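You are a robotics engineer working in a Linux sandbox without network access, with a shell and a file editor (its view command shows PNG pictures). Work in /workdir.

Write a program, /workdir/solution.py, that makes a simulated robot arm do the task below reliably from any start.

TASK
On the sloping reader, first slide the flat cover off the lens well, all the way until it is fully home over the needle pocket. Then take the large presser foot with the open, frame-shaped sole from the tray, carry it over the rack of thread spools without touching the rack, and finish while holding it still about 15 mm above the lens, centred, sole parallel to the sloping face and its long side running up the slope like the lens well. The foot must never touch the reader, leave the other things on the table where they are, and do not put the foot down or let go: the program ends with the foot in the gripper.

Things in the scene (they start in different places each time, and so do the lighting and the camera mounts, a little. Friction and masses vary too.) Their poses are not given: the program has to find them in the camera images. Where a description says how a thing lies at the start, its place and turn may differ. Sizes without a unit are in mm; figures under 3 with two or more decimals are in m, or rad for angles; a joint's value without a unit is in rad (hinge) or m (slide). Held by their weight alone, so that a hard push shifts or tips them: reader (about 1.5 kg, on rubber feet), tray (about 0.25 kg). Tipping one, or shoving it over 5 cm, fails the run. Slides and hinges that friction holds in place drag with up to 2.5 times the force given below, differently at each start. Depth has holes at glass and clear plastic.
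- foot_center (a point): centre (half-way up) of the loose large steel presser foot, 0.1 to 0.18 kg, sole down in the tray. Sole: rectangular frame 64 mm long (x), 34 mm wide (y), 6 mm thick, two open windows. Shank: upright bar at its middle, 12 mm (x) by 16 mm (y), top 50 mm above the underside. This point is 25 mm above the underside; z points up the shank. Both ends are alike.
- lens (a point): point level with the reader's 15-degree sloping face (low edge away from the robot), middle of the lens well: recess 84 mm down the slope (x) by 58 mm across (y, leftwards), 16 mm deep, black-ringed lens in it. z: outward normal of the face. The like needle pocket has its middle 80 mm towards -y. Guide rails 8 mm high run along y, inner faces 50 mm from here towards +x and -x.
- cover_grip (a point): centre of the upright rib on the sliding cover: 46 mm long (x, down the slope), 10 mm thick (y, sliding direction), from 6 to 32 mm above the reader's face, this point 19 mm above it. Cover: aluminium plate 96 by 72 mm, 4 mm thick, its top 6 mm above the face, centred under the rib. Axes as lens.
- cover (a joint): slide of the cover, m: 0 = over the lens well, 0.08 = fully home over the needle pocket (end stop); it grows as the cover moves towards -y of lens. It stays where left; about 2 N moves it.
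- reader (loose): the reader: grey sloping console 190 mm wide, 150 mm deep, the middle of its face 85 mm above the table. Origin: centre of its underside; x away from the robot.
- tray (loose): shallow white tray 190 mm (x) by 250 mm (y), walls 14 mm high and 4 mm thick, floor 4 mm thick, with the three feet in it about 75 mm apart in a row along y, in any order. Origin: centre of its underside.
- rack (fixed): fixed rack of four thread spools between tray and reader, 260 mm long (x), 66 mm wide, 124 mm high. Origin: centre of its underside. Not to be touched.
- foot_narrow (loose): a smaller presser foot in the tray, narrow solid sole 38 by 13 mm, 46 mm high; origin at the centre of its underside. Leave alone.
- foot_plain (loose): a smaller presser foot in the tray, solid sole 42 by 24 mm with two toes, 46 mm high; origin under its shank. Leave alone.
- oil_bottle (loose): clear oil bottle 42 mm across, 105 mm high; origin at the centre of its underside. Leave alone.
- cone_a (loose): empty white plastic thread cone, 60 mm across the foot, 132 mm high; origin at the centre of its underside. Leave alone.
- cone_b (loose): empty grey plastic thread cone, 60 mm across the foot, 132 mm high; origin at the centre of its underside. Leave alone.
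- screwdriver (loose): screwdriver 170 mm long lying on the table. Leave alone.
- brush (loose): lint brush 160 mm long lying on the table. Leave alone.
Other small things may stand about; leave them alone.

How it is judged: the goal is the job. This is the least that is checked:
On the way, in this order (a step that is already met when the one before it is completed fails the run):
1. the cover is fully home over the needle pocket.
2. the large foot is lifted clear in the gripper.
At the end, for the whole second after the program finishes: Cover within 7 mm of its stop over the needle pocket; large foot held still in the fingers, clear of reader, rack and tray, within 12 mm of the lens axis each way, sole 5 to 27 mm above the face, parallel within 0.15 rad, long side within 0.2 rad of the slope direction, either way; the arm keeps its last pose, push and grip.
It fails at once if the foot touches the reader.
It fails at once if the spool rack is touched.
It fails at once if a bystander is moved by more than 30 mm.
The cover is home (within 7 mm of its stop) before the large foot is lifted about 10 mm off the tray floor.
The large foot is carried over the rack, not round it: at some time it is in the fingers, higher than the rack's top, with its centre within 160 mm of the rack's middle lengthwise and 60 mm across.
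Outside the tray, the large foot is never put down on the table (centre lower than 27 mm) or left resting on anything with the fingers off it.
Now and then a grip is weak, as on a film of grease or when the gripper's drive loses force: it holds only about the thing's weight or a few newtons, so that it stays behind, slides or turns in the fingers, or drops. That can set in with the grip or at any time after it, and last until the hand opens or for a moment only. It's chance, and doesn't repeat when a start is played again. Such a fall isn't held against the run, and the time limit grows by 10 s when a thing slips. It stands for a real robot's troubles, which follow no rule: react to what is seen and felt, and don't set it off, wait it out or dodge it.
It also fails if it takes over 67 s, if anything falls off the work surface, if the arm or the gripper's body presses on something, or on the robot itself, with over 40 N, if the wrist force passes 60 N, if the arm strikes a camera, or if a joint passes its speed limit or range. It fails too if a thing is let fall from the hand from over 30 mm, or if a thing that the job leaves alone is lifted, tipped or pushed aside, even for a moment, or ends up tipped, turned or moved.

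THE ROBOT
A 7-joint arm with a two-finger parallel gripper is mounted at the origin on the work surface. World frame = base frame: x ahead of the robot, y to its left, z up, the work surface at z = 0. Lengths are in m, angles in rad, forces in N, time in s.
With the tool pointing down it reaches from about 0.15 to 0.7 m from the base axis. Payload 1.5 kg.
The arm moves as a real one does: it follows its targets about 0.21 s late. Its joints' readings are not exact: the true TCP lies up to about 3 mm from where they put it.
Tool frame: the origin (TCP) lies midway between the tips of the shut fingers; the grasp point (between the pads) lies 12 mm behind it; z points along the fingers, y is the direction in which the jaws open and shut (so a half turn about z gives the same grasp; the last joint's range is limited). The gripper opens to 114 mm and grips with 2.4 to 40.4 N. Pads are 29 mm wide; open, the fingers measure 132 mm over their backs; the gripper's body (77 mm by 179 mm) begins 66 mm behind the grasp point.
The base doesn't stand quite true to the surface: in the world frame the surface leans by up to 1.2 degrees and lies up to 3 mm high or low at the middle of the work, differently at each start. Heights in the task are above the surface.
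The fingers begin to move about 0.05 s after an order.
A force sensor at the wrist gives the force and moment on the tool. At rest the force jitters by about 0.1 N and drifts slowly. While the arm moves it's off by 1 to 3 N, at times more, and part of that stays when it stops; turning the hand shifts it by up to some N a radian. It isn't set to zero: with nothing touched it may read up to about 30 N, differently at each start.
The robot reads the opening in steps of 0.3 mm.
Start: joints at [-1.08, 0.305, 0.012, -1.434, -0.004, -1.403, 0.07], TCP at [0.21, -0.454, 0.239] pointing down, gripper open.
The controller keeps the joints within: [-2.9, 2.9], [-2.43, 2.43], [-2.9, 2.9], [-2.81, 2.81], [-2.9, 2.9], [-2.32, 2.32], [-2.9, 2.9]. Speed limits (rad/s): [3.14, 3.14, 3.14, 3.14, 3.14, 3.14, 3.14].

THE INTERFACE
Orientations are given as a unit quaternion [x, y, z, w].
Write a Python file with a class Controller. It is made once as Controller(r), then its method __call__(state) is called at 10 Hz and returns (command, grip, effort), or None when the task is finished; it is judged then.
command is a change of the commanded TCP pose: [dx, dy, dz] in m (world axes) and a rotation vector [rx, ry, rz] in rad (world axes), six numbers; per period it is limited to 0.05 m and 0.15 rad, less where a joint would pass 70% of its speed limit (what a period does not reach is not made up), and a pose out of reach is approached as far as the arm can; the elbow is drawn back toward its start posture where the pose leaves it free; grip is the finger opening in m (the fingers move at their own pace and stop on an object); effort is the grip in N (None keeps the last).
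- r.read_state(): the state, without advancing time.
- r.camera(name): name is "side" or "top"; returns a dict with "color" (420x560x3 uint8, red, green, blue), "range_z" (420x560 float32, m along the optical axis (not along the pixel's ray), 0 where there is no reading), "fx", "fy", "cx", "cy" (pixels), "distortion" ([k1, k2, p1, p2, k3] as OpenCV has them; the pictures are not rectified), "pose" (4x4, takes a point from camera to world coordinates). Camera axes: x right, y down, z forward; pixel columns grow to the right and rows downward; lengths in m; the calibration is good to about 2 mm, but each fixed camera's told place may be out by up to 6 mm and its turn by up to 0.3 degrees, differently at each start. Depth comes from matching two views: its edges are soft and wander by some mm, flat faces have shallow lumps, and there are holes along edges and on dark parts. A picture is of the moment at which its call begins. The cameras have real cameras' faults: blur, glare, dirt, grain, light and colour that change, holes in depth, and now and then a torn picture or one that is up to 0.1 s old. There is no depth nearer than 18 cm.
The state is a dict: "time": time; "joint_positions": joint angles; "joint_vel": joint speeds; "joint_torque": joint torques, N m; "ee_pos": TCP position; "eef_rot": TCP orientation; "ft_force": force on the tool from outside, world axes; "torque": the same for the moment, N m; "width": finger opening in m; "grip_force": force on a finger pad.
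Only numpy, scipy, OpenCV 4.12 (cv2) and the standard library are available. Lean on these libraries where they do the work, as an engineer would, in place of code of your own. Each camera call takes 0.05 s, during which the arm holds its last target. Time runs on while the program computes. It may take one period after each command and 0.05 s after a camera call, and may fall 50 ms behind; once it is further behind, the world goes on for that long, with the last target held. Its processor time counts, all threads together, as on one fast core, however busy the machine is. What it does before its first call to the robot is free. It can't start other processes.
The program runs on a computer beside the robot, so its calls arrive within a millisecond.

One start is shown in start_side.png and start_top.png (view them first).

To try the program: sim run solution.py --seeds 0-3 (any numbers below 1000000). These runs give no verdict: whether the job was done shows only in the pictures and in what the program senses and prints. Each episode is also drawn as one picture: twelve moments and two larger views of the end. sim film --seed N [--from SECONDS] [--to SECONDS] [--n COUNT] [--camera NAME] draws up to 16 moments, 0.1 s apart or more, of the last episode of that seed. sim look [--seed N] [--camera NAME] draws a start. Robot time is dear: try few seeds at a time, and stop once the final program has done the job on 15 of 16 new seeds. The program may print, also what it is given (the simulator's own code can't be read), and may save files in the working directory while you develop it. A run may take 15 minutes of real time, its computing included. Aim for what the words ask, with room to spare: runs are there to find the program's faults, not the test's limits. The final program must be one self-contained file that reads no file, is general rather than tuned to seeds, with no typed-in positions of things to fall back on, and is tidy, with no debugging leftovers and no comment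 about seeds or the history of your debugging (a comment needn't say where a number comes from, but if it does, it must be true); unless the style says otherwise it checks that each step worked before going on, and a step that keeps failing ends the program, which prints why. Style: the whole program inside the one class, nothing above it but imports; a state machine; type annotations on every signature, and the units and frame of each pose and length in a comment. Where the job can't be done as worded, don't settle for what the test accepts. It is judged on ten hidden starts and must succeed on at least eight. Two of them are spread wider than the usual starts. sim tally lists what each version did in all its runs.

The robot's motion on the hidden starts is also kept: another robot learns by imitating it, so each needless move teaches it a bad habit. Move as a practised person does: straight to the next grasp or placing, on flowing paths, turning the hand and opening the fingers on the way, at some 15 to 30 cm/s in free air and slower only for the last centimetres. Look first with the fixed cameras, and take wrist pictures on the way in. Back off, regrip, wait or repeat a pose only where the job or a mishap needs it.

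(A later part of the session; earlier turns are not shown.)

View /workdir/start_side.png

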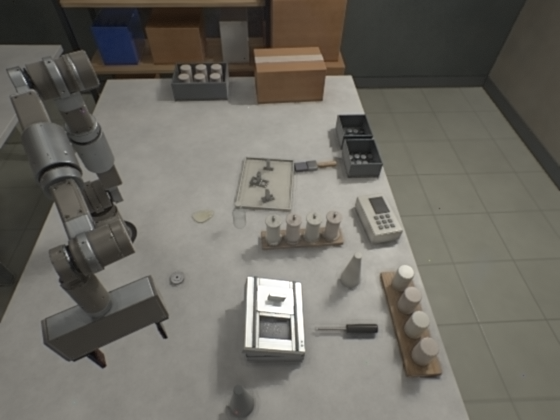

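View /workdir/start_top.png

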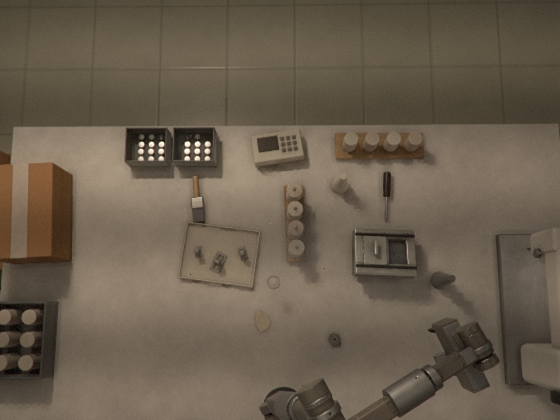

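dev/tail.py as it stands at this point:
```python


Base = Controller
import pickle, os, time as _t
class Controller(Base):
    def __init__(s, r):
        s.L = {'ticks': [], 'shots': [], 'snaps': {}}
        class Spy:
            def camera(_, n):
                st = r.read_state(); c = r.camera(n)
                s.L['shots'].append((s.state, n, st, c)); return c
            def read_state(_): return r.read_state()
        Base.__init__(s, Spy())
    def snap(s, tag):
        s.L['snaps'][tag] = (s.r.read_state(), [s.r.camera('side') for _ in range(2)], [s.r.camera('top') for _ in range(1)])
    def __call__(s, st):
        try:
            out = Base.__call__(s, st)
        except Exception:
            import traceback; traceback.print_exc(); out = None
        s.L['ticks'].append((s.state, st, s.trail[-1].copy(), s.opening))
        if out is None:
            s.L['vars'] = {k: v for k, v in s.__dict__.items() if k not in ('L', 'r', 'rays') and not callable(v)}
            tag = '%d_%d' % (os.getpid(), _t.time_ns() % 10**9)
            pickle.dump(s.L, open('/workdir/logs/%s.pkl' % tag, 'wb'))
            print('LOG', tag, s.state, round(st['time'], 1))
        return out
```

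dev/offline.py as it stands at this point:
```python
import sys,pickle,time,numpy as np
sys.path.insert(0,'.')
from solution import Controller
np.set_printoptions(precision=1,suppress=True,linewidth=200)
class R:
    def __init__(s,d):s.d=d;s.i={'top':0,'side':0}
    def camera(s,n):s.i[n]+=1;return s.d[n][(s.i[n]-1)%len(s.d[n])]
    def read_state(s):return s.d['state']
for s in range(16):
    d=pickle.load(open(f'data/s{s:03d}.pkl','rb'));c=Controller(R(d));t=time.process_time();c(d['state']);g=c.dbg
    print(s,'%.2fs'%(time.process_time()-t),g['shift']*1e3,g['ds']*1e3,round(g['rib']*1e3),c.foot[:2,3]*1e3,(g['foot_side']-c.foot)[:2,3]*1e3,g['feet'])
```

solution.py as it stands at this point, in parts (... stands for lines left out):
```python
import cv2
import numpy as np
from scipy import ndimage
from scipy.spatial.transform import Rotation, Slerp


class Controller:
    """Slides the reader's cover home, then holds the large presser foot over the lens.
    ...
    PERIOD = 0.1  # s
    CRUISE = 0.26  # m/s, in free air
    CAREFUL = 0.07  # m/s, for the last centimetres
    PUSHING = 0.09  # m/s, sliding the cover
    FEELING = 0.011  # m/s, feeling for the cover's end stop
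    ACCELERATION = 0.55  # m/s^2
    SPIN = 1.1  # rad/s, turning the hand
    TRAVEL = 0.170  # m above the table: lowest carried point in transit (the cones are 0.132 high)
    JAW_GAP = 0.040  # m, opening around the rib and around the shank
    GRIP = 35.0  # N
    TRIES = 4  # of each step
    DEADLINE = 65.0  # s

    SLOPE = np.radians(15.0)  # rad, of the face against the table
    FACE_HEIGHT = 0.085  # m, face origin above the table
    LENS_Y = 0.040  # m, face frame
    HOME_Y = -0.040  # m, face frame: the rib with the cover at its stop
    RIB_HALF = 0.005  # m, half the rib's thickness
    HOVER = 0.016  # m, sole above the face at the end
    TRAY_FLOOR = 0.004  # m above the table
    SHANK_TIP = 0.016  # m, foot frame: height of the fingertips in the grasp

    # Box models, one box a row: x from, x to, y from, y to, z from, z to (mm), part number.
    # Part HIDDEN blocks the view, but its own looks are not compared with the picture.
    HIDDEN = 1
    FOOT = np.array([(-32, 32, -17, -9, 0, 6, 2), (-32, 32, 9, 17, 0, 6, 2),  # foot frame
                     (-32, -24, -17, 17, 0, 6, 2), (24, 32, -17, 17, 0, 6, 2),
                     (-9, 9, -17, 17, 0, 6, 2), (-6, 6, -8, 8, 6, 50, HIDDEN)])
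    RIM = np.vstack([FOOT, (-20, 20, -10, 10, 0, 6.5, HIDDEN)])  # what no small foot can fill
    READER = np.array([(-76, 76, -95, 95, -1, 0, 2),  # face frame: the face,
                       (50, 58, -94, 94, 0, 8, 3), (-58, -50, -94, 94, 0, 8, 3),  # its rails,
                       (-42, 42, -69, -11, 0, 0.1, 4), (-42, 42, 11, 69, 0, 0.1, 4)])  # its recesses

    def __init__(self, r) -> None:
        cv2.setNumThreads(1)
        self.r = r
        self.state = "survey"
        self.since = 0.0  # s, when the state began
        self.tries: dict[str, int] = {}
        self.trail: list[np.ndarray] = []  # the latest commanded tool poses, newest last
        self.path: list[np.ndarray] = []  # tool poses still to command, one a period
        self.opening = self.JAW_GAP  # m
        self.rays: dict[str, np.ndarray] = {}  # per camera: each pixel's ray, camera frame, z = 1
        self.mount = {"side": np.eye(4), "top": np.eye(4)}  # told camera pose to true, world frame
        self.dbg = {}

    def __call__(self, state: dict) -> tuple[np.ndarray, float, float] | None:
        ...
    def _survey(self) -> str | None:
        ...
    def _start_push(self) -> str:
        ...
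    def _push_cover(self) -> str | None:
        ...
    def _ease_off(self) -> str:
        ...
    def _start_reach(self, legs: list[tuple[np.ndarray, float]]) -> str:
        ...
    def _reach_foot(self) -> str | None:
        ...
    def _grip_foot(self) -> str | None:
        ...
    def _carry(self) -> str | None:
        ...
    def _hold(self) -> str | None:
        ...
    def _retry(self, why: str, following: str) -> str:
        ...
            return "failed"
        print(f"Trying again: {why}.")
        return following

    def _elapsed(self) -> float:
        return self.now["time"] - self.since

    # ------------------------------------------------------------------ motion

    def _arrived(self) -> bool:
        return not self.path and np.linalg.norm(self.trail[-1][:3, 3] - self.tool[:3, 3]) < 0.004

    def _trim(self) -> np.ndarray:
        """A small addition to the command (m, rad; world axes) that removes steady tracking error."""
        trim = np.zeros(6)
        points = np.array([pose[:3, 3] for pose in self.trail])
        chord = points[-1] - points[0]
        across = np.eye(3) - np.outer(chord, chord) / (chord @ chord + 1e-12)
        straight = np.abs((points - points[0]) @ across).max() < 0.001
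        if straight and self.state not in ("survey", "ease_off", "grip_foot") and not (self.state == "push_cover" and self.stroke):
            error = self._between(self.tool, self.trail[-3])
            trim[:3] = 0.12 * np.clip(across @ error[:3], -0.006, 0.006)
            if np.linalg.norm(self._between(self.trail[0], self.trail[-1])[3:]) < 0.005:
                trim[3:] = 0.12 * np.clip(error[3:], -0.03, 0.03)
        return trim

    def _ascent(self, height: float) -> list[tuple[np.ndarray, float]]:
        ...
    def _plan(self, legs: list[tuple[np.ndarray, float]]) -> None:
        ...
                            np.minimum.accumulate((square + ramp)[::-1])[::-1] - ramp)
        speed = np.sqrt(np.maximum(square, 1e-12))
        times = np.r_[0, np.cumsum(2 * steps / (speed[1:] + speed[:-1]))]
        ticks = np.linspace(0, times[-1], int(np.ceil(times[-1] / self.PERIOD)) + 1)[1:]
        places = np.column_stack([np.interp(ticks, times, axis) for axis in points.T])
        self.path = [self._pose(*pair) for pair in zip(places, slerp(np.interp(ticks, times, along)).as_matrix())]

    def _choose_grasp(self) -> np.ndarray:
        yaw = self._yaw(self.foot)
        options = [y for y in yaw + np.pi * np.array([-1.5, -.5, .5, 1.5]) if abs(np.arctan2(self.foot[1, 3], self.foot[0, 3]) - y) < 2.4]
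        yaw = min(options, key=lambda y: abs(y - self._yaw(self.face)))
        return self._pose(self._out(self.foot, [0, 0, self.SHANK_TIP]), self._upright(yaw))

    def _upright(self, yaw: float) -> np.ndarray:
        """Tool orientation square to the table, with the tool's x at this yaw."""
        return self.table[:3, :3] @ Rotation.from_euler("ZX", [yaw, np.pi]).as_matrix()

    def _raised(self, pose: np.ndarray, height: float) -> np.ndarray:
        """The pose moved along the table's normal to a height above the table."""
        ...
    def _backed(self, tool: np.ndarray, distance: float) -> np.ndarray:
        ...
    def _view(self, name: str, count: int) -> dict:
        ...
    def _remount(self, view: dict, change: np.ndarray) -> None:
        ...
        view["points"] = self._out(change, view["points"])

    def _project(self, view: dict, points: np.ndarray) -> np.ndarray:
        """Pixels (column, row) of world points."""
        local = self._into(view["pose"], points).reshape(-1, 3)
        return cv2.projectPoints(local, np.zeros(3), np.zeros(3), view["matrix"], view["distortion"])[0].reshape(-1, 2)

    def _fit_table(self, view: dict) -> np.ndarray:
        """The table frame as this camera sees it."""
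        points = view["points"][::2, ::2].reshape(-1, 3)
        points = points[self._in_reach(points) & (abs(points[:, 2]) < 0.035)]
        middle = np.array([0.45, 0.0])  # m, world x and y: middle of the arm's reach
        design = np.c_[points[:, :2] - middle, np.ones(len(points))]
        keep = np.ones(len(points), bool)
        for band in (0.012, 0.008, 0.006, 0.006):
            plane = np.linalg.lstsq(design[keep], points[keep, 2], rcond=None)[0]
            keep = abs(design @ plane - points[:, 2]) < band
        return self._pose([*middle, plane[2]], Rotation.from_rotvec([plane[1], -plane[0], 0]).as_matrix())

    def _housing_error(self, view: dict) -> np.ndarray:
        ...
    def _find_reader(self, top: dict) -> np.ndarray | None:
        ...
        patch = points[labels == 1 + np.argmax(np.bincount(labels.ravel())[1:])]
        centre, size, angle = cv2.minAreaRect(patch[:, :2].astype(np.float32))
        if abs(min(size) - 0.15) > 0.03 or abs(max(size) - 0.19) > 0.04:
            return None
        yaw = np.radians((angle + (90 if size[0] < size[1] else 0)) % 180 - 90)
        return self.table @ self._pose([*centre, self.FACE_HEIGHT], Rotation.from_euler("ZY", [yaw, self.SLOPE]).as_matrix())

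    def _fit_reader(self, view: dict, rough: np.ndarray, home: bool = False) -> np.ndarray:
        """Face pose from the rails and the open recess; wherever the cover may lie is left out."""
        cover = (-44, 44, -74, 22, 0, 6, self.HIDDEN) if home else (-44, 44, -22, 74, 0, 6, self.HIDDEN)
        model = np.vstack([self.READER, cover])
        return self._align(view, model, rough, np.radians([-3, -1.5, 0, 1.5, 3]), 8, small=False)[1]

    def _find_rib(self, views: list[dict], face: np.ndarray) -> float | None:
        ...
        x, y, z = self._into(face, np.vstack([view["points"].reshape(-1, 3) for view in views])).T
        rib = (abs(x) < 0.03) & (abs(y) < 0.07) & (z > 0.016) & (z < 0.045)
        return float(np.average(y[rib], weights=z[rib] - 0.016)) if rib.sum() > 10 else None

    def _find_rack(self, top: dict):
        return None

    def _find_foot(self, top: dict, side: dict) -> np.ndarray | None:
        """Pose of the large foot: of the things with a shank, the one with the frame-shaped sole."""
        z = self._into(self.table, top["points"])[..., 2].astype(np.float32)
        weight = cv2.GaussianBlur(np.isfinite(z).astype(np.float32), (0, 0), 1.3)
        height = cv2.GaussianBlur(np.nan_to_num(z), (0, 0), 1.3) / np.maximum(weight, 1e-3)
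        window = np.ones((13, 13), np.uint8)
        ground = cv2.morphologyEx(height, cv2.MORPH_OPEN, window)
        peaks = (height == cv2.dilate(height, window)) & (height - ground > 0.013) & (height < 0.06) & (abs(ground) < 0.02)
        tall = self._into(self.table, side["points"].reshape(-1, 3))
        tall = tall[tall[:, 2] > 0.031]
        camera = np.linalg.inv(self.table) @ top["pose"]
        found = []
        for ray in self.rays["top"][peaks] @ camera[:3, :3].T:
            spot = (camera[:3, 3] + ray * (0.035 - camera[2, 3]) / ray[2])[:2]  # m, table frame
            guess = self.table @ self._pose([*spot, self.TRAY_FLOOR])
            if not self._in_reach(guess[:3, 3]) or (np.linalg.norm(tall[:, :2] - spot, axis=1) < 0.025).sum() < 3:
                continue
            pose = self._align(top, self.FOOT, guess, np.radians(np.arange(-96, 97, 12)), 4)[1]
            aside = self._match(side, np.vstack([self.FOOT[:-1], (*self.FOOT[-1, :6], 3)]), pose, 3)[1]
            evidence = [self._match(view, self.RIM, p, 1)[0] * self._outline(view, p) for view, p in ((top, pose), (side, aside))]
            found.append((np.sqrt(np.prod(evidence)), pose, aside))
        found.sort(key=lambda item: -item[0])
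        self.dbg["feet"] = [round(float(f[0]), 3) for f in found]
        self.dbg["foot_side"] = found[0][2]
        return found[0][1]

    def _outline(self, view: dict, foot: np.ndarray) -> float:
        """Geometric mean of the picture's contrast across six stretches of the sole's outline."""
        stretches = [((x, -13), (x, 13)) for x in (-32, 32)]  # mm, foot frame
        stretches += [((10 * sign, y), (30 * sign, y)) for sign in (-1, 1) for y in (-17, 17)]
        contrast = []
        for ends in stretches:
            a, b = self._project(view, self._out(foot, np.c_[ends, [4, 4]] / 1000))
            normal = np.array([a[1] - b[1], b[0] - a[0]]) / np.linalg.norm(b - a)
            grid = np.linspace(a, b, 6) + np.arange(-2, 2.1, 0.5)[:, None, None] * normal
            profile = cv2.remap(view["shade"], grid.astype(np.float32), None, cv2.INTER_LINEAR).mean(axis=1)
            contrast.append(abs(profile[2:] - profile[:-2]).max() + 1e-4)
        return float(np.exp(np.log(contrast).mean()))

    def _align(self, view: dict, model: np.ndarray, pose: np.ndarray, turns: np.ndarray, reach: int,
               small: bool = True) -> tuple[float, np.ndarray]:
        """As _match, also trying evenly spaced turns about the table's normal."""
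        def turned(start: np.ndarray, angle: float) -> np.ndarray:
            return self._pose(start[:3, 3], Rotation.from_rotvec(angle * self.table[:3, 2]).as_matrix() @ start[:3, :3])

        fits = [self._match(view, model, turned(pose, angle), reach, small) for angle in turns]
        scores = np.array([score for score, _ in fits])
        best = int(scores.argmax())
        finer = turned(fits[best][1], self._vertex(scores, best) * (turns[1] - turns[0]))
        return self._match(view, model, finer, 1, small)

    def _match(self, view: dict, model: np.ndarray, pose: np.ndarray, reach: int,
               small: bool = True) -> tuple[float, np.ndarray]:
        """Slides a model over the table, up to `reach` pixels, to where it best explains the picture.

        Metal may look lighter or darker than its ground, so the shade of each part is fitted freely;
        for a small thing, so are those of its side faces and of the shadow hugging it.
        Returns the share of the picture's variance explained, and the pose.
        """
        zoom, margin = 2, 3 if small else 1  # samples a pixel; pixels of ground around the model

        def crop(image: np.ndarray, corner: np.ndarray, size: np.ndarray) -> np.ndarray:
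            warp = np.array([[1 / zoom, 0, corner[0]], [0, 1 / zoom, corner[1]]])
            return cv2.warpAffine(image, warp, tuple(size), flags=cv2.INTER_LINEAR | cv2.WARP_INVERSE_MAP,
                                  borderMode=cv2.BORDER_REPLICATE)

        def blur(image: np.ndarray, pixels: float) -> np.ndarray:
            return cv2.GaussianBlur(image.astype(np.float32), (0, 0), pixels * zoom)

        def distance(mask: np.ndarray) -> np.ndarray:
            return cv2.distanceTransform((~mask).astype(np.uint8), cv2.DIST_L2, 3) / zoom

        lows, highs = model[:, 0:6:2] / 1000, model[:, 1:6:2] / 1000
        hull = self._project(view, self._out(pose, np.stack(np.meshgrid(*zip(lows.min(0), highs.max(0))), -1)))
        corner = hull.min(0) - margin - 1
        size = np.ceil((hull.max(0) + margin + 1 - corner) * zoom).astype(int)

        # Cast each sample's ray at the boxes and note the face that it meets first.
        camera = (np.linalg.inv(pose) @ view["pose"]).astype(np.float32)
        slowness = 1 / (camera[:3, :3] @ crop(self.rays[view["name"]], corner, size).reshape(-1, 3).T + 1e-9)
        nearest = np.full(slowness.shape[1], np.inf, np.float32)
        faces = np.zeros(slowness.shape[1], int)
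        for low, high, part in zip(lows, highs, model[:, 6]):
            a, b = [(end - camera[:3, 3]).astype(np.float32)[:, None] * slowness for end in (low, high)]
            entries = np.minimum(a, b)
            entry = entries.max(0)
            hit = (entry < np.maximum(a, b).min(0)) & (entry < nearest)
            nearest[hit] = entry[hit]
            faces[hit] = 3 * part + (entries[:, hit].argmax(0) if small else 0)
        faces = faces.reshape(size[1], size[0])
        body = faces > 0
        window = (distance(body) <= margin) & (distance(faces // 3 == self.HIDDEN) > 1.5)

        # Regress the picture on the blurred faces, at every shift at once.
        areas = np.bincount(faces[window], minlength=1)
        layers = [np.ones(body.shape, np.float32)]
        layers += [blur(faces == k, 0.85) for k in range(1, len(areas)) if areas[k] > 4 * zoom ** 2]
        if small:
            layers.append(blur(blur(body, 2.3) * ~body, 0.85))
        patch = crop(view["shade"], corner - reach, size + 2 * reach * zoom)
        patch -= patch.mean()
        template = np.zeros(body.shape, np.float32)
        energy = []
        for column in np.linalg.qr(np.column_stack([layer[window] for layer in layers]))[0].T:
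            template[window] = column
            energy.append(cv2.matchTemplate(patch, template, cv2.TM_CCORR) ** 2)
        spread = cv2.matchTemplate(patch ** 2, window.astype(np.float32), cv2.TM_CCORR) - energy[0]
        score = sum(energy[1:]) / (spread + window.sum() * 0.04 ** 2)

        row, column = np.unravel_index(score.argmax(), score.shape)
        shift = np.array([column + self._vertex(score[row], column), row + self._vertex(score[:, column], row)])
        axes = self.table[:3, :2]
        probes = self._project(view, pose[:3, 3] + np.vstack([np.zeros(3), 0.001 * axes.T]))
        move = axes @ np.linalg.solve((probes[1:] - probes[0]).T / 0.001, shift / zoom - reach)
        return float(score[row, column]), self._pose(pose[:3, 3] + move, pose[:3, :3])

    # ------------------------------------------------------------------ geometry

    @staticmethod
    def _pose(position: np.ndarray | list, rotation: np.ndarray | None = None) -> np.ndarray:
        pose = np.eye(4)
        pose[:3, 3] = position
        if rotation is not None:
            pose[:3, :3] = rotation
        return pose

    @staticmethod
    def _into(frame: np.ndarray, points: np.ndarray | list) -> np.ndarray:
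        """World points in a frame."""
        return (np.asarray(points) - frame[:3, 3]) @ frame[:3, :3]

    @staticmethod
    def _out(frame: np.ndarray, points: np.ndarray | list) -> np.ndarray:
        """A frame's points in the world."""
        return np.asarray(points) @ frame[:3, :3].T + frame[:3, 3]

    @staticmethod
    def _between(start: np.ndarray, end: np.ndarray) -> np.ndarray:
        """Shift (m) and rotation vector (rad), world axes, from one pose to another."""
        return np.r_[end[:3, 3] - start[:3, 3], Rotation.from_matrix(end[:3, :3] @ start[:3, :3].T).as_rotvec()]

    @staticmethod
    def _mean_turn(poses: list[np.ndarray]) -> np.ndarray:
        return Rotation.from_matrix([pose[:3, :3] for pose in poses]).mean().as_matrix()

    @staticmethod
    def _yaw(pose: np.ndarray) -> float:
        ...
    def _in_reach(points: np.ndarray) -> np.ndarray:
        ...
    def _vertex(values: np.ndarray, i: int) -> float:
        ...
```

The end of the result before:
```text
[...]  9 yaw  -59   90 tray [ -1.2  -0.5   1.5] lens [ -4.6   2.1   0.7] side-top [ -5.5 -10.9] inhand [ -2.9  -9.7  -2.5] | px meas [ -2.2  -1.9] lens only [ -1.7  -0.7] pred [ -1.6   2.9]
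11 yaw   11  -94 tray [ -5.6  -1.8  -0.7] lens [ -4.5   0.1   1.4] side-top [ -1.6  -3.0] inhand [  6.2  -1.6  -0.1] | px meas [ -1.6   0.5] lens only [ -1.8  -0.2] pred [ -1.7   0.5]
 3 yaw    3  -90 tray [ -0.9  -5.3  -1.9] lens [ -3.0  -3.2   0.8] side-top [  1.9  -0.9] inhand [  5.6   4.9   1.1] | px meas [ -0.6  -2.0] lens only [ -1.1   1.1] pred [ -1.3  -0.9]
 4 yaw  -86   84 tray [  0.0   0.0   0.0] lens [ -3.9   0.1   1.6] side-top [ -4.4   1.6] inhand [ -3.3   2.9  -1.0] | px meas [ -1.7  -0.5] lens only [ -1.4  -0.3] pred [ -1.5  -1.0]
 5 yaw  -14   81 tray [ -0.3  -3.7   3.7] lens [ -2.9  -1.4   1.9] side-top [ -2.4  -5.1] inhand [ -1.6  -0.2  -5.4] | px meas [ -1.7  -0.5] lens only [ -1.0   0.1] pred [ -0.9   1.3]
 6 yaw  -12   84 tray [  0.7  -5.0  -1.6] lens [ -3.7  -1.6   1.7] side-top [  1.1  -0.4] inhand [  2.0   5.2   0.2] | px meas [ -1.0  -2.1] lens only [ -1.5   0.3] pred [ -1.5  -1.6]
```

```bash
cd /workdir; cp solution.py dev/v2_solution.py; python3 - <<'E'
s=open('solution.py').read()
def cut(a,b,new):
    global s
    i=s.index(a);j=s.index(b,i);s=s[:i]+new+s[j:]
s=s.replace("import cv2\n","from typing import Any\n\nimport cv2\n",1)
s=s.replace("    DEADLINE = 65.0  # s\n","    PATIENCE = 2.5  # s that the arm may take to settle at the end of a path\n    TOUCH = 1.5  # N on a pad of the open jaws that count as bumping into something\n")
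s=s.replace("    # Box models","    ZOOM = 2  # samples a pixel when models are compared with pictures\n    # Box models")
cut("    def __init__","    # ------------------------------------------------------------------ motion",'''    def __init__(self, r: Any) -> None:
        cv2.setNumThreads(1)
        self.r = r
        self.state = "survey"
        self.tries: dict[str, int] = {}  # failures so far, by reason
        self.now: dict = {}  # the latest robot state
        self.tool = np.eye(4)  # tool pose as read
        self.trail: list[np.ndarray] = []  # the latest commanded tool poses, newest last
        self.path: list[np.ndarray] = []  # tool poses still to command, one a period
        self.busy = 0.0  # s, when a state last began or the path last moved on
        self.opening = self.JAW_GAP  # m

        self.rays: dict[str, np.ndarray] = {}  # per camera: each pixel's ray, camera frame, z = 1
        self.mount = {"side": np.eye(4), "top": np.eye(4)}  # per camera: told pose to corrected pose
        self.table = np.eye(4)  # pose of the table frame
        self.face = np.eye(4)  # pose of the face frame
        self.foot = np.eye(4)  # pose of the foot frame where the foot was last seen at rest
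        self.origin: np.ndarray | None = None  # the same at the start, in the tray
        self.rack = np.zeros(3)  # m, world frame: middle of the spool tops
        self.tall = np.zeros((0, 3))  # m, world frame: points high enough for the housing to hit
        self.rib_y = 0.0  # m, face frame
        self.uncovered: dict | None = None  # side view of the reader with its cover seen at home

        self.stroke: list[tuple[float, float]] = []  # rib's y (m, face frame) and pad force (N)
        self.grasp = np.eye(4)  # tool pose for gripping the shank
        self.held = np.eye(4)  # foot frame to tool frame, as gripped
        self.sightings: list[np.ndarray] = []  # m, face axes: the foot seen, from where it should be
        self.nudge = np.zeros(3)  # m, face axes: correction of the final pose so far
        self.dbg = {}

    def __call__(self, state: dict) -> tuple[np.ndarray, float, float] | None:
        self.now = state
        self.tool = self._pose(state["ee_pos"], Rotation.from_quat(state["eef_rot"]).as_matrix())
        self.trail = self.trail or [self.tool] * 7
        following = getattr(self, "_" + self.state)()
        if following or self.path:
            self.busy = state["time"]
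        self.state = following or self.state
        if self.state in ("done", "failed"):
            return None
        target = self.path.pop(0) if self.path else self.trail[-1]
        command = self._between(self.trail[-1], target) + self._trim()
        self.trail = self.trail[1:] + [target]
        return command, self.opening, self.GRIP

    # ------------------------------------------------------------------ states

    def _survey(self) -> str:
        """Finds everything with both cameras, the arm being out of the way, and starts the next step."""
        side, top = self._view("side", 3), self._view("top", 4)
        first = self.origin is None
        if first:
            self._calibrate(side, top)
        rough = self._find_reader(top)
        if rough is None:
            return self._retry("the reader is not to be seen") or "survey"
        faces = [self._fit_reader(view, rough) for view in (side, top)]
        if first:
            self._remount(top, self._pose(faces[0][:3, 3] - faces[1][:3, 3]))
        self.face = self._pose(faces[0][:3, 3], self._mean_turn(faces))

        foot = self._find_foot(top, side)
        if foot is None:
            return self._retry("the large foot is not to be seen standing on its sole") or "survey"
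        self.foot = foot
        points = top["points"][self._in_reach(top["points"])]
        self.tall = points[abs(self._into(self.table, points)[:, 2] - 0.115) < 0.025]
        if first:
            spools = self.tall[(self._into(self.face, self.tall)[:, 1] > 0.12) & (self.tall[:, 1] < foot[1, 3])]
            if len(spools) < 100:
                return self._retry("the rack is not to be seen between tray and reader") or "survey"
            self.rack, self.origin = np.median(spools, axis=0), foot

        self.rib_y = self._find_rib([side, top], self.face)
        if np.isnan(self.rib_y):
            return self._retry("the cover's rib is not to be seen") or "survey"
        self.uncovered = side if self._is_home(self.rib_y) else None
        return self._start_reach() if self.uncovered else self._start_push()

    def _push_cover(self) -> str | None:
        """Pushes until the end stop is felt: the pad's force rises above the slide's drag."""
        _, y, z = self._into(self.face, self.tool[:3, 3])
        force = self.now["grip_force"]
        if z > 0.028:
            return self._start_withdraw("a finger came down on the cover's rib") if force > 2 * self.TOUCH else None
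        self.stroke.append((y + self.JAW_GAP / 2 - self.RIB_HALF, force))
        near = self.HOME_Y + 0.008  # m, face frame: from here on the stop is expected
        drag = np.median([pad for rib, pad in self.stroke if rib > near][-4:] or [2.5])
        if self.path and not (self.stroke[-1][0] < near and force > drag + 0.45):
            return None
        self.dbg["stop"] = (self.stroke[-1], drag)
        self.path = [self._pose(self.tool[:3, 3] + 0.006 * self.face[:3, 1], self.trail[-1][:3, :3])]
        return "ease_off"

    def _ease_off(self) -> str:
        """The pad has been sent back off the rib, so the hand can rise and go for the foot."""
        return self._start_reach()

    def _reach_foot(self) -> str | None:
        if self.now["grip_force"] > self.TOUCH and np.linalg.norm(self.tool[:3, 3] - self.grasp[:3, 3]) < 0.06:
            return self._start_withdraw("a finger bumped into something on its way to the shank")
        if self._arrived(0.004):
            self.opening = 0.0
            return "grip_foot" if self.uncovered else "check_cover"
        return self._start_withdraw("the arm does not get to the foot") if self._waited(self.PATIENCE) else None

    def _check_cover(self) -> str:
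        """While the jaws close and the arm hides nothing: is the cover home, and where is the reader now?"""
        side = self._view("side", 2)
        face = self._fit_reader(side, self.face)
        self.dbg["refit"] = (self._into(self.face, face[:3, 3]), self._find_rib([side], face))
        if not self._is_home(self._find_rib([side], face)):
            return self._start_withdraw("the cover is not home")
        self.face, self.uncovered = face, side
        return "grip_foot"

    def _grip_foot(self) -> str | None:
        """Lifts only once the jaws are firm on something as thick as the shank."""
        if self._holding() and self.now["grip_force"] > 0.7 * self.GRIP:
            return self._start_carry()
        if not self._waited(0.8):
            return None
        if not self._holding():
            return self._start_withdraw("the jaws did not close on the shank")
        self.opening = self.JAW_GAP
        return self._retry("the grip is weak") or "reopen"

    def _reopen(self) -> str | None:
        if self.now["width"] < 0.7 * self.JAW_GAP and not self._waited(1.0):
            return None
        self.opening = 0.0
        return "grip_foot"

    def _carry(self) -> str | None:
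        if not self._holding():
            return self._start_withdraw("the foot slipped out of the fingers")
        sole = self._into(self.face, (self.tool @ self.held)[:3, 3]) - [0, self.LENS_Y, 0]
        return "lower" if not self.path or (np.linalg.norm(sole[:2]) < 0.02 and sole[2] < 0.095) else None

    def _lower(self) -> str | None:
        """Comes down over the lens, steering by the sole as the side camera sees it, and settles."""
        if not self._holding():
            return self._start_withdraw("the foot slipped out of the fingers")
        sighting = self._sight_foot()
        if sighting is not None:
            self.sightings.append(sighting)
        wanted = -np.median(self.sightings[-3:], axis=0) if len(self.sightings) >= 3 else self.nudge
        miss = wanted - self.nudge
        if np.linalg.norm(miss) > (0.001 if self.path else 0.004):
            step = np.clip(0.6 * miss, [-0.002, -0.002, -0.002], [0.002, 0.002, 0.012])
            self.nudge = self.nudge + step
            self.path = [self._pose(self.face[:3, :3] @ step) @ pose for pose in self.path or self.trail[-1:]]
            return None
        if self._arrived(0.002) and self._waited(0.5) or self._arrived(0.005) and self._waited(self.PATIENCE):
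            return "done"
        if self._waited(self.PATIENCE):
            print("Stopped: the arm does not get to the pose over the lens.")
            return "failed"
        return None

    def _withdraw(self) -> str | None:
        return "survey" if self._arrived(0.01) or self._waited(self.PATIENCE) else None

    # ------------------------------------------------------------------ transitions

    def _start_push(self) -> str:
        """Plans one stroke: down astride the rib, then along the rails with one pad against it."""
        hand = self._upright(self._yaw(self.face))
        # Face frame. The fingertips sink a little on the way, so that the pad's friction presses
        # the reader down on its feet rather than lifting it.
        end = self.HOME_Y + self.RIB_HALF - self.JAW_GAP / 2
        astride, near, beyond = (self._pose(self._out(self.face, point), hand) for point in
                                 ([0, self.rib_y, 0.021], [0, end + 0.004, 0.017], [0, end - 0.012, 0.016]))
        self._plan(self._ascent(self.TRAVEL) + [
            (self._raised(astride, self.TRAVEL), self.CRUISE), (self._backed(astride, 0.025), self.CRUISE),
            (astride, self.CAREFUL), (near, self.PUSHING), (beyond, self.FEELING)])
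        self.opening, self.stroke = self.JAW_GAP, []
        return "push_cover"

    def _start_reach(self) -> str:
        """Plans the way to the foot, turning the hand on the way."""
        grasp = self._choose_grasp()
        if grasp is None:
            print("Stopped: there is no room for the gripper around the foot.")
            return "failed"
        self.grasp, self.opening = grasp, self.JAW_GAP
        self._plan(self._ascent(self.TRAVEL) + [(self._raised(grasp, self.TRAVEL), self.CRUISE),
                                                (self._backed(grasp, 0.040), self.CRUISE), (grasp, self.CAREFUL)])
        return "reach_foot"

    def _start_carry(self) -> str:
        """Plans the way up, over the rack and down to the lens."""
        # The jaws square the foot up and centre it between them; otherwise it stays where it stood.
        along, _, below = self._into(self.tool, self.foot[:3, 3])
        self.held = self._pose([along, 0, below], self.grasp[:3, :3].T @ self.foot[:3, :3])
        goal = self._final_pose(self.grasp)
        height = self.TRAVEL + below
        legs = self._ascent(height)
        start, over = self._raised(self.trail[-1], height), self._raised(self._backed(goal, 0.07), height)
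        share = (start[1, 3] - self.rack[1]) / (start[1, 3] - over[1, 3])
        if 0 < share < 1:
            turns = Rotation.from_matrix([start[:3, :3], over[:3, :3]])
            crossing = self._pose(start[:3, 3] + share * (over - start)[:3, 3], Slerp([0, 1], turns)(share).as_matrix())
            if abs(crossing[0, 3] - self.rack[0]) > 0.10:
                crossing[0, 3] = np.clip(crossing[0, 3], self.rack[0] - 0.10, self.rack[0] + 0.10)
                legs.append((crossing, self.CRUISE))
        self._plan(legs + [(over, self.CRUISE), (self._backed(goal, 0.045), self.CRUISE), (goal, self.CAREFUL)])
        self.sightings, self.nudge = [], np.zeros(3)
        return "carry"

    def _start_withdraw(self, why: str) -> str:
        """After a mishap: opens, rises and draws in toward the base, so that both cameras can see."""
        if self._retry(why):
            return "failed"
        inward = self._raised(self.trail[-1], 0.22)
        inward[:2, 3] *= 0.27 / np.linalg.norm(inward[:2, 3])
        inward[:3, :3] = self._upright(self._yaw(inward))
        self._plan(self._ascent(self.TRAVEL) + [(inward, self.CRUISE)])
        self.opening = self.JAW_GAP
        return "withdraw"

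    def _retry(self, why: str) -> str | None:
        """Counts a failure; returns the state "failed" once it has happened too often."""
        self.tries[why] = self.tries.get(why, 0) + 1
        if self.tries[why] < self.TRIES:
            print(f"Trying again: {why}.")
            return None
        print(f"Stopped after {self.TRIES} tries: {why}.")
        return "failed"

    def _waited(self, seconds: float) -> bool:
        return self.now["time"] - self.busy >= seconds

    def _arrived(self, tolerance: float) -> bool:
        return not self.path and np.linalg.norm(self.trail[-1][:3, 3] - self.tool[:3, 3]) < tolerance

    def _holding(self) -> bool:
        """Whether the jaws stand at the shank's thickness, which is 0.012 or 0.016."""
        return 0.009 < self.now["width"] < 0.020

    def _is_home(self, rib_y: float) -> bool:
        return rib_y < self.HOME_Y + 0.004

''')
cut("    def _arrived(self) -> bool:","    def _trim","")
s=s.replace('''        if straight and self.state not in ("survey", "ease_off", "grip_foot") and not (self.state == "push_cover" and self.stroke):''','''        free = self.state in ("reach_foot", "carry", "lower") or (self.state == "push_cover" and not self.stroke)
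        if straight and free:''')
s=s.replace("trim[:3] = 0.12","trim[:3] = 0.1").replace("trim[3:] = 0.12","trim[3:] = 0.1")
cut("    def _choose_grasp","    def _upright",'''    def _choose_grasp(self) -> np.ndarray | None:
        """The grasp of the shank that needs least turning, within the last joint's range and clear of tall things.

        Jaws along the sole are much preferred: they leave the sole in the side camera's view, and
        gravity cannot swing the foot between the pads when the hand tilts to the slope.
        """
        def last_joint(tool: np.ndarray) -> float:
            bearing = np.arctan2(tool[1, 3], tool[0, 3])
            return float(bearing - self._yaw(tool))

        options = []
        for quarter in range(4):
            yaw = self._yaw(self.foot) + quarter * np.pi / 2
            grasp = self._pose(self._out(self.foot, [0, 0, self.SHANK_TIP]), self._upright(yaw))
            joints = np.array([last_joint(tool) for tool in (self.trail[-1], grasp, self._final_pose(grasp))])
            x, y, _ = self._into(grasp, self.tall).T
            blocked = ((abs(x) < 0.045) & (abs(y) < 0.10)).sum() > 3  # the housing's outline, tool frame
            if not blocked and abs(joints[1:]).max() < 2.65:
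                options.append((abs(np.diff(joints)).sum() + (0 if quarter % 2 else 10), grasp))
        return min(options, key=lambda option: option[0])[1] if options else None

    def _final_pose(self, grasp: np.ndarray) -> np.ndarray:
        """Tool pose with the foot over the lens, whichever end up the slope turns the hand less."""
        held = self.held if grasp is self.grasp else np.linalg.inv(grasp) @ self.foot
        lens = self.face @ self._pose([0, self.LENS_Y, self.HOVER])
        poses = [lens @ np.diag([sign, sign, 1, 1]) @ np.linalg.inv(held) for sign in (1, -1)]
        return min(poses, key=lambda pose: abs(self._yaw(pose) - self._yaw(grasp)))

''')
s=s.replace('''    def _final_pose(self, grasp: np.ndarray) -> np.ndarray:''','''    def _final_pose(self, grasp: np.ndarray, held: np.ndarray) -> np.ndarray:''').replace('''        held = self.held if grasp is self.grasp else np.linalg.inv(grasp) @ self.foot
''','').replace("goal = self._final_pose(self.grasp)","goal = self._final_pose(self.grasp, self.held)").replace('''            joints = np.array([last_joint(tool) for tool in (self.trail[-1], grasp, self._final_pose(grasp))])''','''            final = self._final_pose(grasp, np.linalg.inv(grasp) @ self.foot)
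            joints = np.array([last_joint(tool) for tool in (self.trail[-1], grasp, final)])''')
s=s.replace('''    def _fit_table(self''','''    def _calibrate(self, side: dict, top: dict) -> None:
        """Brings both cameras to one table plane, and that into line with the arm's own readings."""
        tables = [self._fit_table(view) for view in (side, top)]
        self.table = self._pose(tables[0][:3, 3] - self._housing_error(side), self._mean_turn(tables))
        for view, table in zip((side, top), tables):
            self._remount(view, self.table @ np.linalg.inv(table))

    def _fit_table(self''')
cut("    def _fit_reader","    def _find_foot",'''    def _fit_reader(self, view: dict, rough: np.ndarray) -> np.ndarray:
        """Face pose from the rails and the open recess; the cover and what is near it are left out."""
        rib = round(1000 * np.nan_to_num(self._find_rib([view], rough)))  # mm, face frame
        model = np.vstack([self.READER, (-44, 44, rib - 46, rib + 46, 0, 6, self.HIDDEN)])
        return self._align(view, model, rough, np.radians([-3, -1.5, 0, 1.5, 3]), 8, small=False)

    def _find_rib(self, views: list[dict], face: np.ndarray) -> float:
        """The rib's y in the face frame, or NaN."""
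        x, y, z = self._into(face, np.vstack([view["points"].reshape(-1, 3) for view in views])).T
        rib = (abs(x) < 0.03) & (abs(y) < 0.07) & (z > 0.016) & (z < 0.045)
        return float(np.average(y[rib], weights=z[rib] - 0.016)) if rib.sum() > 10 else np.nan

''')
s=s.replace('''np.radians(np.arange(-96, 97, 12)), 4)[1]''','''np.radians(np.arange(-96, 97, 12)), 4)''')
cut('''        found.sort(key''',"    def _outline",'''        found.sort(key=lambda item: -item[0])
        self.dbg["feet"] = [round(float(f[0]), 3) for f in found]
        scores = [item[0] for item in found] + [0.0, 0.0]
        return found[0][1] if scores[0] > max(0.025, 1.3 * scores[1]) else None

    def _sight_foot(self) -> np.ndarray | None:
        """Where the side camera sees the held foot, from where it should be (m, face axes), if it can tell.

        The near half of the sole is sought where it differs from the picture of the bare reader.
        """
        if abs(self.held[1, 0]) < 0.5:  # with the jaws across the sole, the housing hides it
            return None
        view, foot = self._view("side", 1), self.tool @ self.held
        faces, corner = self._render(view, self.FOOT, foot, 4)
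        ends = (self._project(view, self._out(foot, [[-0.032, 0, 0.006], [0.032, 0, 0.006]])) - corner) * self.ZOOM
        rows, columns = np.indices(faces.shape)
        near = rows > np.polyval(np.polyfit(ends[:, 0], ends[:, 1], 1), columns)
        gap = self._distance(faces > 0)
        ground = near & (gap > 0.5) & (gap < 3.5)
        sole = [mask for mask in (near & (faces == 6 + axis) for axis in range(3)) if mask.sum() > 20]
        whole = ground | np.any(sole, axis=0)

        before, after = np.array([5, 5]), np.array([5, 11])  # pixels searched left and up, right and down
        size = np.array(faces.shape[::-1]) + (before + after) * self.ZOOM
        shade = self._crop(view["shade"], corner - before, size)
        change = shade - self._crop(self.uncovered["shade"], corner - before, size)
        absent = self._spread(change, whole)
        present = self._spread(change, ground) + sum(self._spread(shade - shade.mean(), mask) for mask in sole)
        score, shift = self._peak((absent - present) / (absent + whole.sum() * 0.05 ** 2))
        if score < 0.3:
            return None

        # One picture cannot tell nearer (y) from lower (z). A small offset is put down to where the
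        # shank sits on the pads; the rest, if downward in the picture, to the foot having slid.
        axes = self.face[:3, :3]
        pixels = self._pixels_per_metre(view, foot, axes)
        x, y = np.linalg.solve(pixels[:, :2], shift - before)
        self.dbg.setdefault("raw", []).append((round(x * 1e3), round(y * 1e3), round(score * 100)))
        if y > -0.003:
            return np.array([x, min(y, 0.010), 0.0])
        x, z = np.linalg.solve(pixels[:, ::2], shift - before + 0.003 * pixels[:, 1])
        return np.array([x, -0.003, z])

''')
s=s.replace('''               small: bool = True) -> tuple[float, np.ndarray]:
        """As _match, also trying evenly spaced turns about the table's normal."""''','''               small: bool = True) -> np.ndarray:
        """The pose from _match, also trying evenly spaced turns about the table's normal."""''').replace("return self._match(view, model, finer, 1, small)","return self._match(view, model, finer, 1, small)[1]")
cut("        zoom, margin = 2, 3","    # ------------------------------------------------------------------ geometry",'''        def blur(image: np.ndarray, pixels: float) -> np.ndarray:
            return cv2.GaussianBlur(image.astype(np.float32), (0, 0), pixels * self.ZOOM)

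        margin = 3 if small else 1  # pixels of ground around the model
        faces, corner = self._render(view, model, pose, margin)
        if not small:
            faces -= faces % 3
        body = faces > 0
        window = (self._distance(body) <= margin) & (self._distance(faces // 3 == self.HIDDEN) > 1.5)
        areas = np.bincount(faces[window], minlength=1)
        layers = [np.ones(body.shape, np.float32)]
        layers += [blur(faces == k, 0.85) for k in range(1, len(areas)) if areas[k] > 4 * self.ZOOM ** 2]
        if small:
            layers.append(blur(blur(body, 2.3) * ~body, 0.85))

        patch = self._crop(view["shade"], corner - reach, np.array(body.shape[::-1]) + 2 * reach * self.ZOOM)
        patch -= patch.mean()
        template = np.zeros(body.shape, np.float32)
        explained = 0.0
        for column in np.linalg.qr(np.column_stack([layer[window] for layer in layers]))[0].T[1:]:
            template[window] = column
            explained += cv2.matchTemplate(patch, template, cv2.TM_CCORR) ** 2
        score, shift = self._peak(explained / (self._spread(patch, window) + window.sum() * 0.04 ** 2))
        axes = self.table[:3, :2]
        move = axes @ np.linalg.solve(self._pixels_per_metre(view, pose, axes), shift - reach)
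        return score, self._pose(pose[:3, 3] + move, pose[:3, :3])

    # ------------------------------------------------------------------ picture tools

    def _render(self, view: dict, model: np.ndarray, pose: np.ndarray, margin: int) -> tuple[np.ndarray, np.ndarray]:
        """Casts rays at a box model: a zoomed map of 3 * part + face axis (0 for none), and its corner pixel."""
        lows, highs = model[:, 0:6:2] / 1000, model[:, 1:6:2] / 1000
        hull = self._project(view, self._out(pose, np.stack(np.meshgrid(*zip(lows.min(0), highs.max(0))), -1)))
        corner = hull.min(0) - margin - 1
        size = np.ceil((hull.max(0) + margin + 1 - corner) * self.ZOOM).astype(int)
        camera = (np.linalg.inv(pose) @ view["pose"]).astype(np.float32)
        rays = camera[:3, :3] @ self._crop(self.rays[view["name"]], corner, size).reshape(-1, 3).T + 1e-9
        nearest = np.full(rays.shape[1], np.inf, np.float32)
        faces = np.zeros(rays.shape[1], int)
        for low, high, part in zip(lows, highs, model[:, 6]):
            a, b = [(end - camera[:3, 3]).astype(np.float32)[:, None] / rays for end in (low, high)]
            entries = np.minimum(a, b)
            entry = entries.max(0)
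            hit = (entry < np.maximum(a, b).min(0)) & (entry < nearest)
            nearest[hit] = entry[hit]
            faces[hit] = 3 * part + entries[:, hit].argmax(0)
        return faces.reshape(size[1], size[0]), corner

    def _crop(self, image: np.ndarray, corner: np.ndarray, size: np.ndarray) -> np.ndarray:
        """A zoomed patch, `size` samples wide and high, from the pixel `corner` on."""
        warp = np.array([[1 / self.ZOOM, 0, corner[0]], [0, 1 / self.ZOOM, corner[1]]])
        return cv2.warpAffine(image, warp, tuple(size), flags=cv2.INTER_LINEAR | cv2.WARP_INVERSE_MAP,
                              borderMode=cv2.BORDER_REPLICATE)

    def _distance(self, mask: np.ndarray) -> np.ndarray:
        """Pixels from each sample to a zoomed mask."""
        return cv2.distanceTransform((~mask).astype(np.uint8), cv2.DIST_L2, 3) / self.ZOOM

    @staticmethod
    def _spread(patch: np.ndarray, mask: np.ndarray) -> np.ndarray:
        """Sum of squared deviations from the mean under the mask, for every shift of the mask."""
        sums, squares = (cv2.matchTemplate(p, mask.astype(np.float32), cv2.TM_CCORR) for p in (patch, patch ** 2))
        return np.maximum(squares - sums ** 2 / max(mask.sum(), 1), 0)

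    def _peak(self, scores: np.ndarray) -> tuple[float, np.ndarray]:
        """The best of a zoomed map of scores, and its place in pixels (column, row)."""
        row, column = np.unravel_index(scores.argmax(), scores.shape)
        place = [column + self._vertex(scores[row], column), row + self._vertex(scores[:, column], row)]
        return float(scores[row, column]), np.array(place) / self.ZOOM

    def _pixels_per_metre(self, view: dict, pose: np.ndarray, axes: np.ndarray) -> np.ndarray:
        """How a frame's origin moves in the picture (rows) with each of some world directions (columns)."""
        return (self._project(view, pose[:3, 3] + 0.001 * axes.T) - self._project(view, pose[:3, 3])).T / 0.001

''')
open('solution.py','w').write(s)

t=open('dev/tail.py').read()
t=t.replace("            s.L['vars']","""            try:
                g = s.dbg; lens = s._into(s.face, (s.tool @ s.held)[:3, 3]) - [0, .04, 0]
                print(g['feet'], 'stop %.1f %.1f/%.1f' % (g['stop'][0][0] * 1e3, g['stop'][0][1], g['stop'][1]), 'refit', np.round(g['refit'][0][:2] * 1e3, 1), 'rib %.1f' % (g['refit'][1] * 1e3), 'nudge', np.round(s.nudge * 1e3, 1), 'w %.1f g %.1f' % (st['width'] * 1e3, st['grip_force']))
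                print('final', np.round((lens + np.median(s.sightings[-3:] or [np.zeros(3)], 0)) * 1e3, 1), ' '.join('%d,%d(%d)' % x for x in g.get('raw', [])))
            except Exception as e: print(repr(e))
            s.L['end'] = [s.r.camera('side'), s.r.camera('top')]
            s.L['vars']""").replace("('L', 'r', 'rays')","('L', 'r', 'rays', 'uncovered')")
open('dev/tail.py','w').write(t)
E
cat > dev/offline.py <<'E'
import sys,pickle,time,numpy as np
sys.path.insert(0,'.')
from solution import Controller
np.set_printoptions(precision=0,suppress=True,linewidth=200)
class R:
    def __init__(s,d):s.d=d;s.i={'top':0,'side':0}
    def camera(s,n):s.i[n]+=1;return s.d[n][(s.i[n]-1)%len(s.d[n])]
for s in range(16):
    d=pickle.load(open(f'data/s{s:03d}.pkl','rb'));c=Controller(R(d));t=time.process_time();c(d['state']);g=c.dbg
    c.trail=[c._pose(c.face[:3,3],c._upright(c._yaw(c.face)))];G=c._choose_grasp()
    print(s,c.state,'%.2fs'%(time.process_time()-t),'face',c.face[:2,3]*1e3,round(c.rib_y*1e3),'foot',c.foot[:2,3]*1e3,round(np.degrees(c._yaw(c.foot))),'grasp',round(np.degrees(c._yaw(G))),'rack',c.rack*1e3,'tall %.0f'%(1e3*np.linalg.norm(c.tall[:,:2]-c.foot[:2,3],axis=1).min()),g['feet'])
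E
OMP_NUM_THREADS=1 python3 dev/offline.py
```

```text
0 push_cover 0.84s face [ 450. -193.] 25 foot [412. 456.] -25 grasp 65 rack [535.  84. 107.] tall 361 [0.065, 0.018, 0.012]
1 push_cover 0.77s face [ 430. -387.] 27 foot [427. 137.] -13 grasp 77 rack [556. -63. 104.] tall 105 [0.121, 0.026, 0.009]
2 push_cover 0.78s face [ 409. -243.] 26 foot [428. 407.] -12 grasp 78 rack [552.  89. 106.] tall 303 [0.073, 0.008, 0.006]
3 push_cover 0.68s face [ 479. -305.] 36 foot [489. 206.] 3 grasp 93 rack [568.  11. 102.] tall 177 [0.116, 0.024, 0.01]
4 push_cover 0.71s face [ 513. -232.] 25 foot [508. 317.] -86 grasp 4 rack [618.  18. 106.] tall 283 [0.157, 0.015, 0.011]
5 push_cover 0.72s face [ 440. -144.] 40 foot [384. 327.] -14 grasp 76 rack [496. 113. 106.] tall 201 [0.072, 0.008, 0.003]
6 push_cover 0.75s face [ 455. -350.] 19 foot [427. 231.] -12 grasp 78 rack [506. -30. 107.] tall 167 [0.137, 0.016, 0.015]
7 push_cover 0.77s face [ 439. -343.] 32 foot [412. 131.] 37 grasp 127 rack [557. -54. 103.] tall 106 [0.109, 0.039, 0.013]
8 push_cover 0.76s face [ 470. -244.] 23 foot [453. 358.] -23 grasp 67 rack [549.   7. 101.] tall 330 [0.07, 0.016, 0.003]
9 push_cover 0.76s face [ 454. -234.] 34 foot [458. 434.] -60 grasp 30 rack [532.  81. 101.] tall 336 [0.049, 0.014, 0.013]
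10 push_cover 0.76s face [ 476. -377.] 24 foot [490.  77.] -1 grasp 89 rack [565. -95. 104.] tall 119 [0.133, 0.033, 0.016]
11 push_cover 0.83s face [ 531. -389.] 25 foot [489. 266.] 11 grasp 101 rack [644. -41. 101.] tall 273 [0.109, 0.017, 0.003]
12 push_cover 0.83s face [ 448. -128.] 37 foot [414. 484.] -19 grasp 71 rack [552. 151. 104.] tall 322 [0.095, 0.006, 0.004]
13 push_cover 0.73s face [ 551. -256.] 24 foot [538. 285.] -1 grasp 89 rack [587.  20. 104.] tall 247 [0.056, 0.004, 0.004]
14 push_cover 0.75s face [ 427. -252.] 37 foot [349. 286.] -19 grasp 71 rack [518.  68. 105.] tall 207 [0.172, 0.053, 0.018]
15 push_cover 0.74s face [ 475. -309.] 31 foot [427. 242.] -23 grasp 67 rack [565. -13. 100.] tall 171 [0.044, 0.014, 0.006]
```

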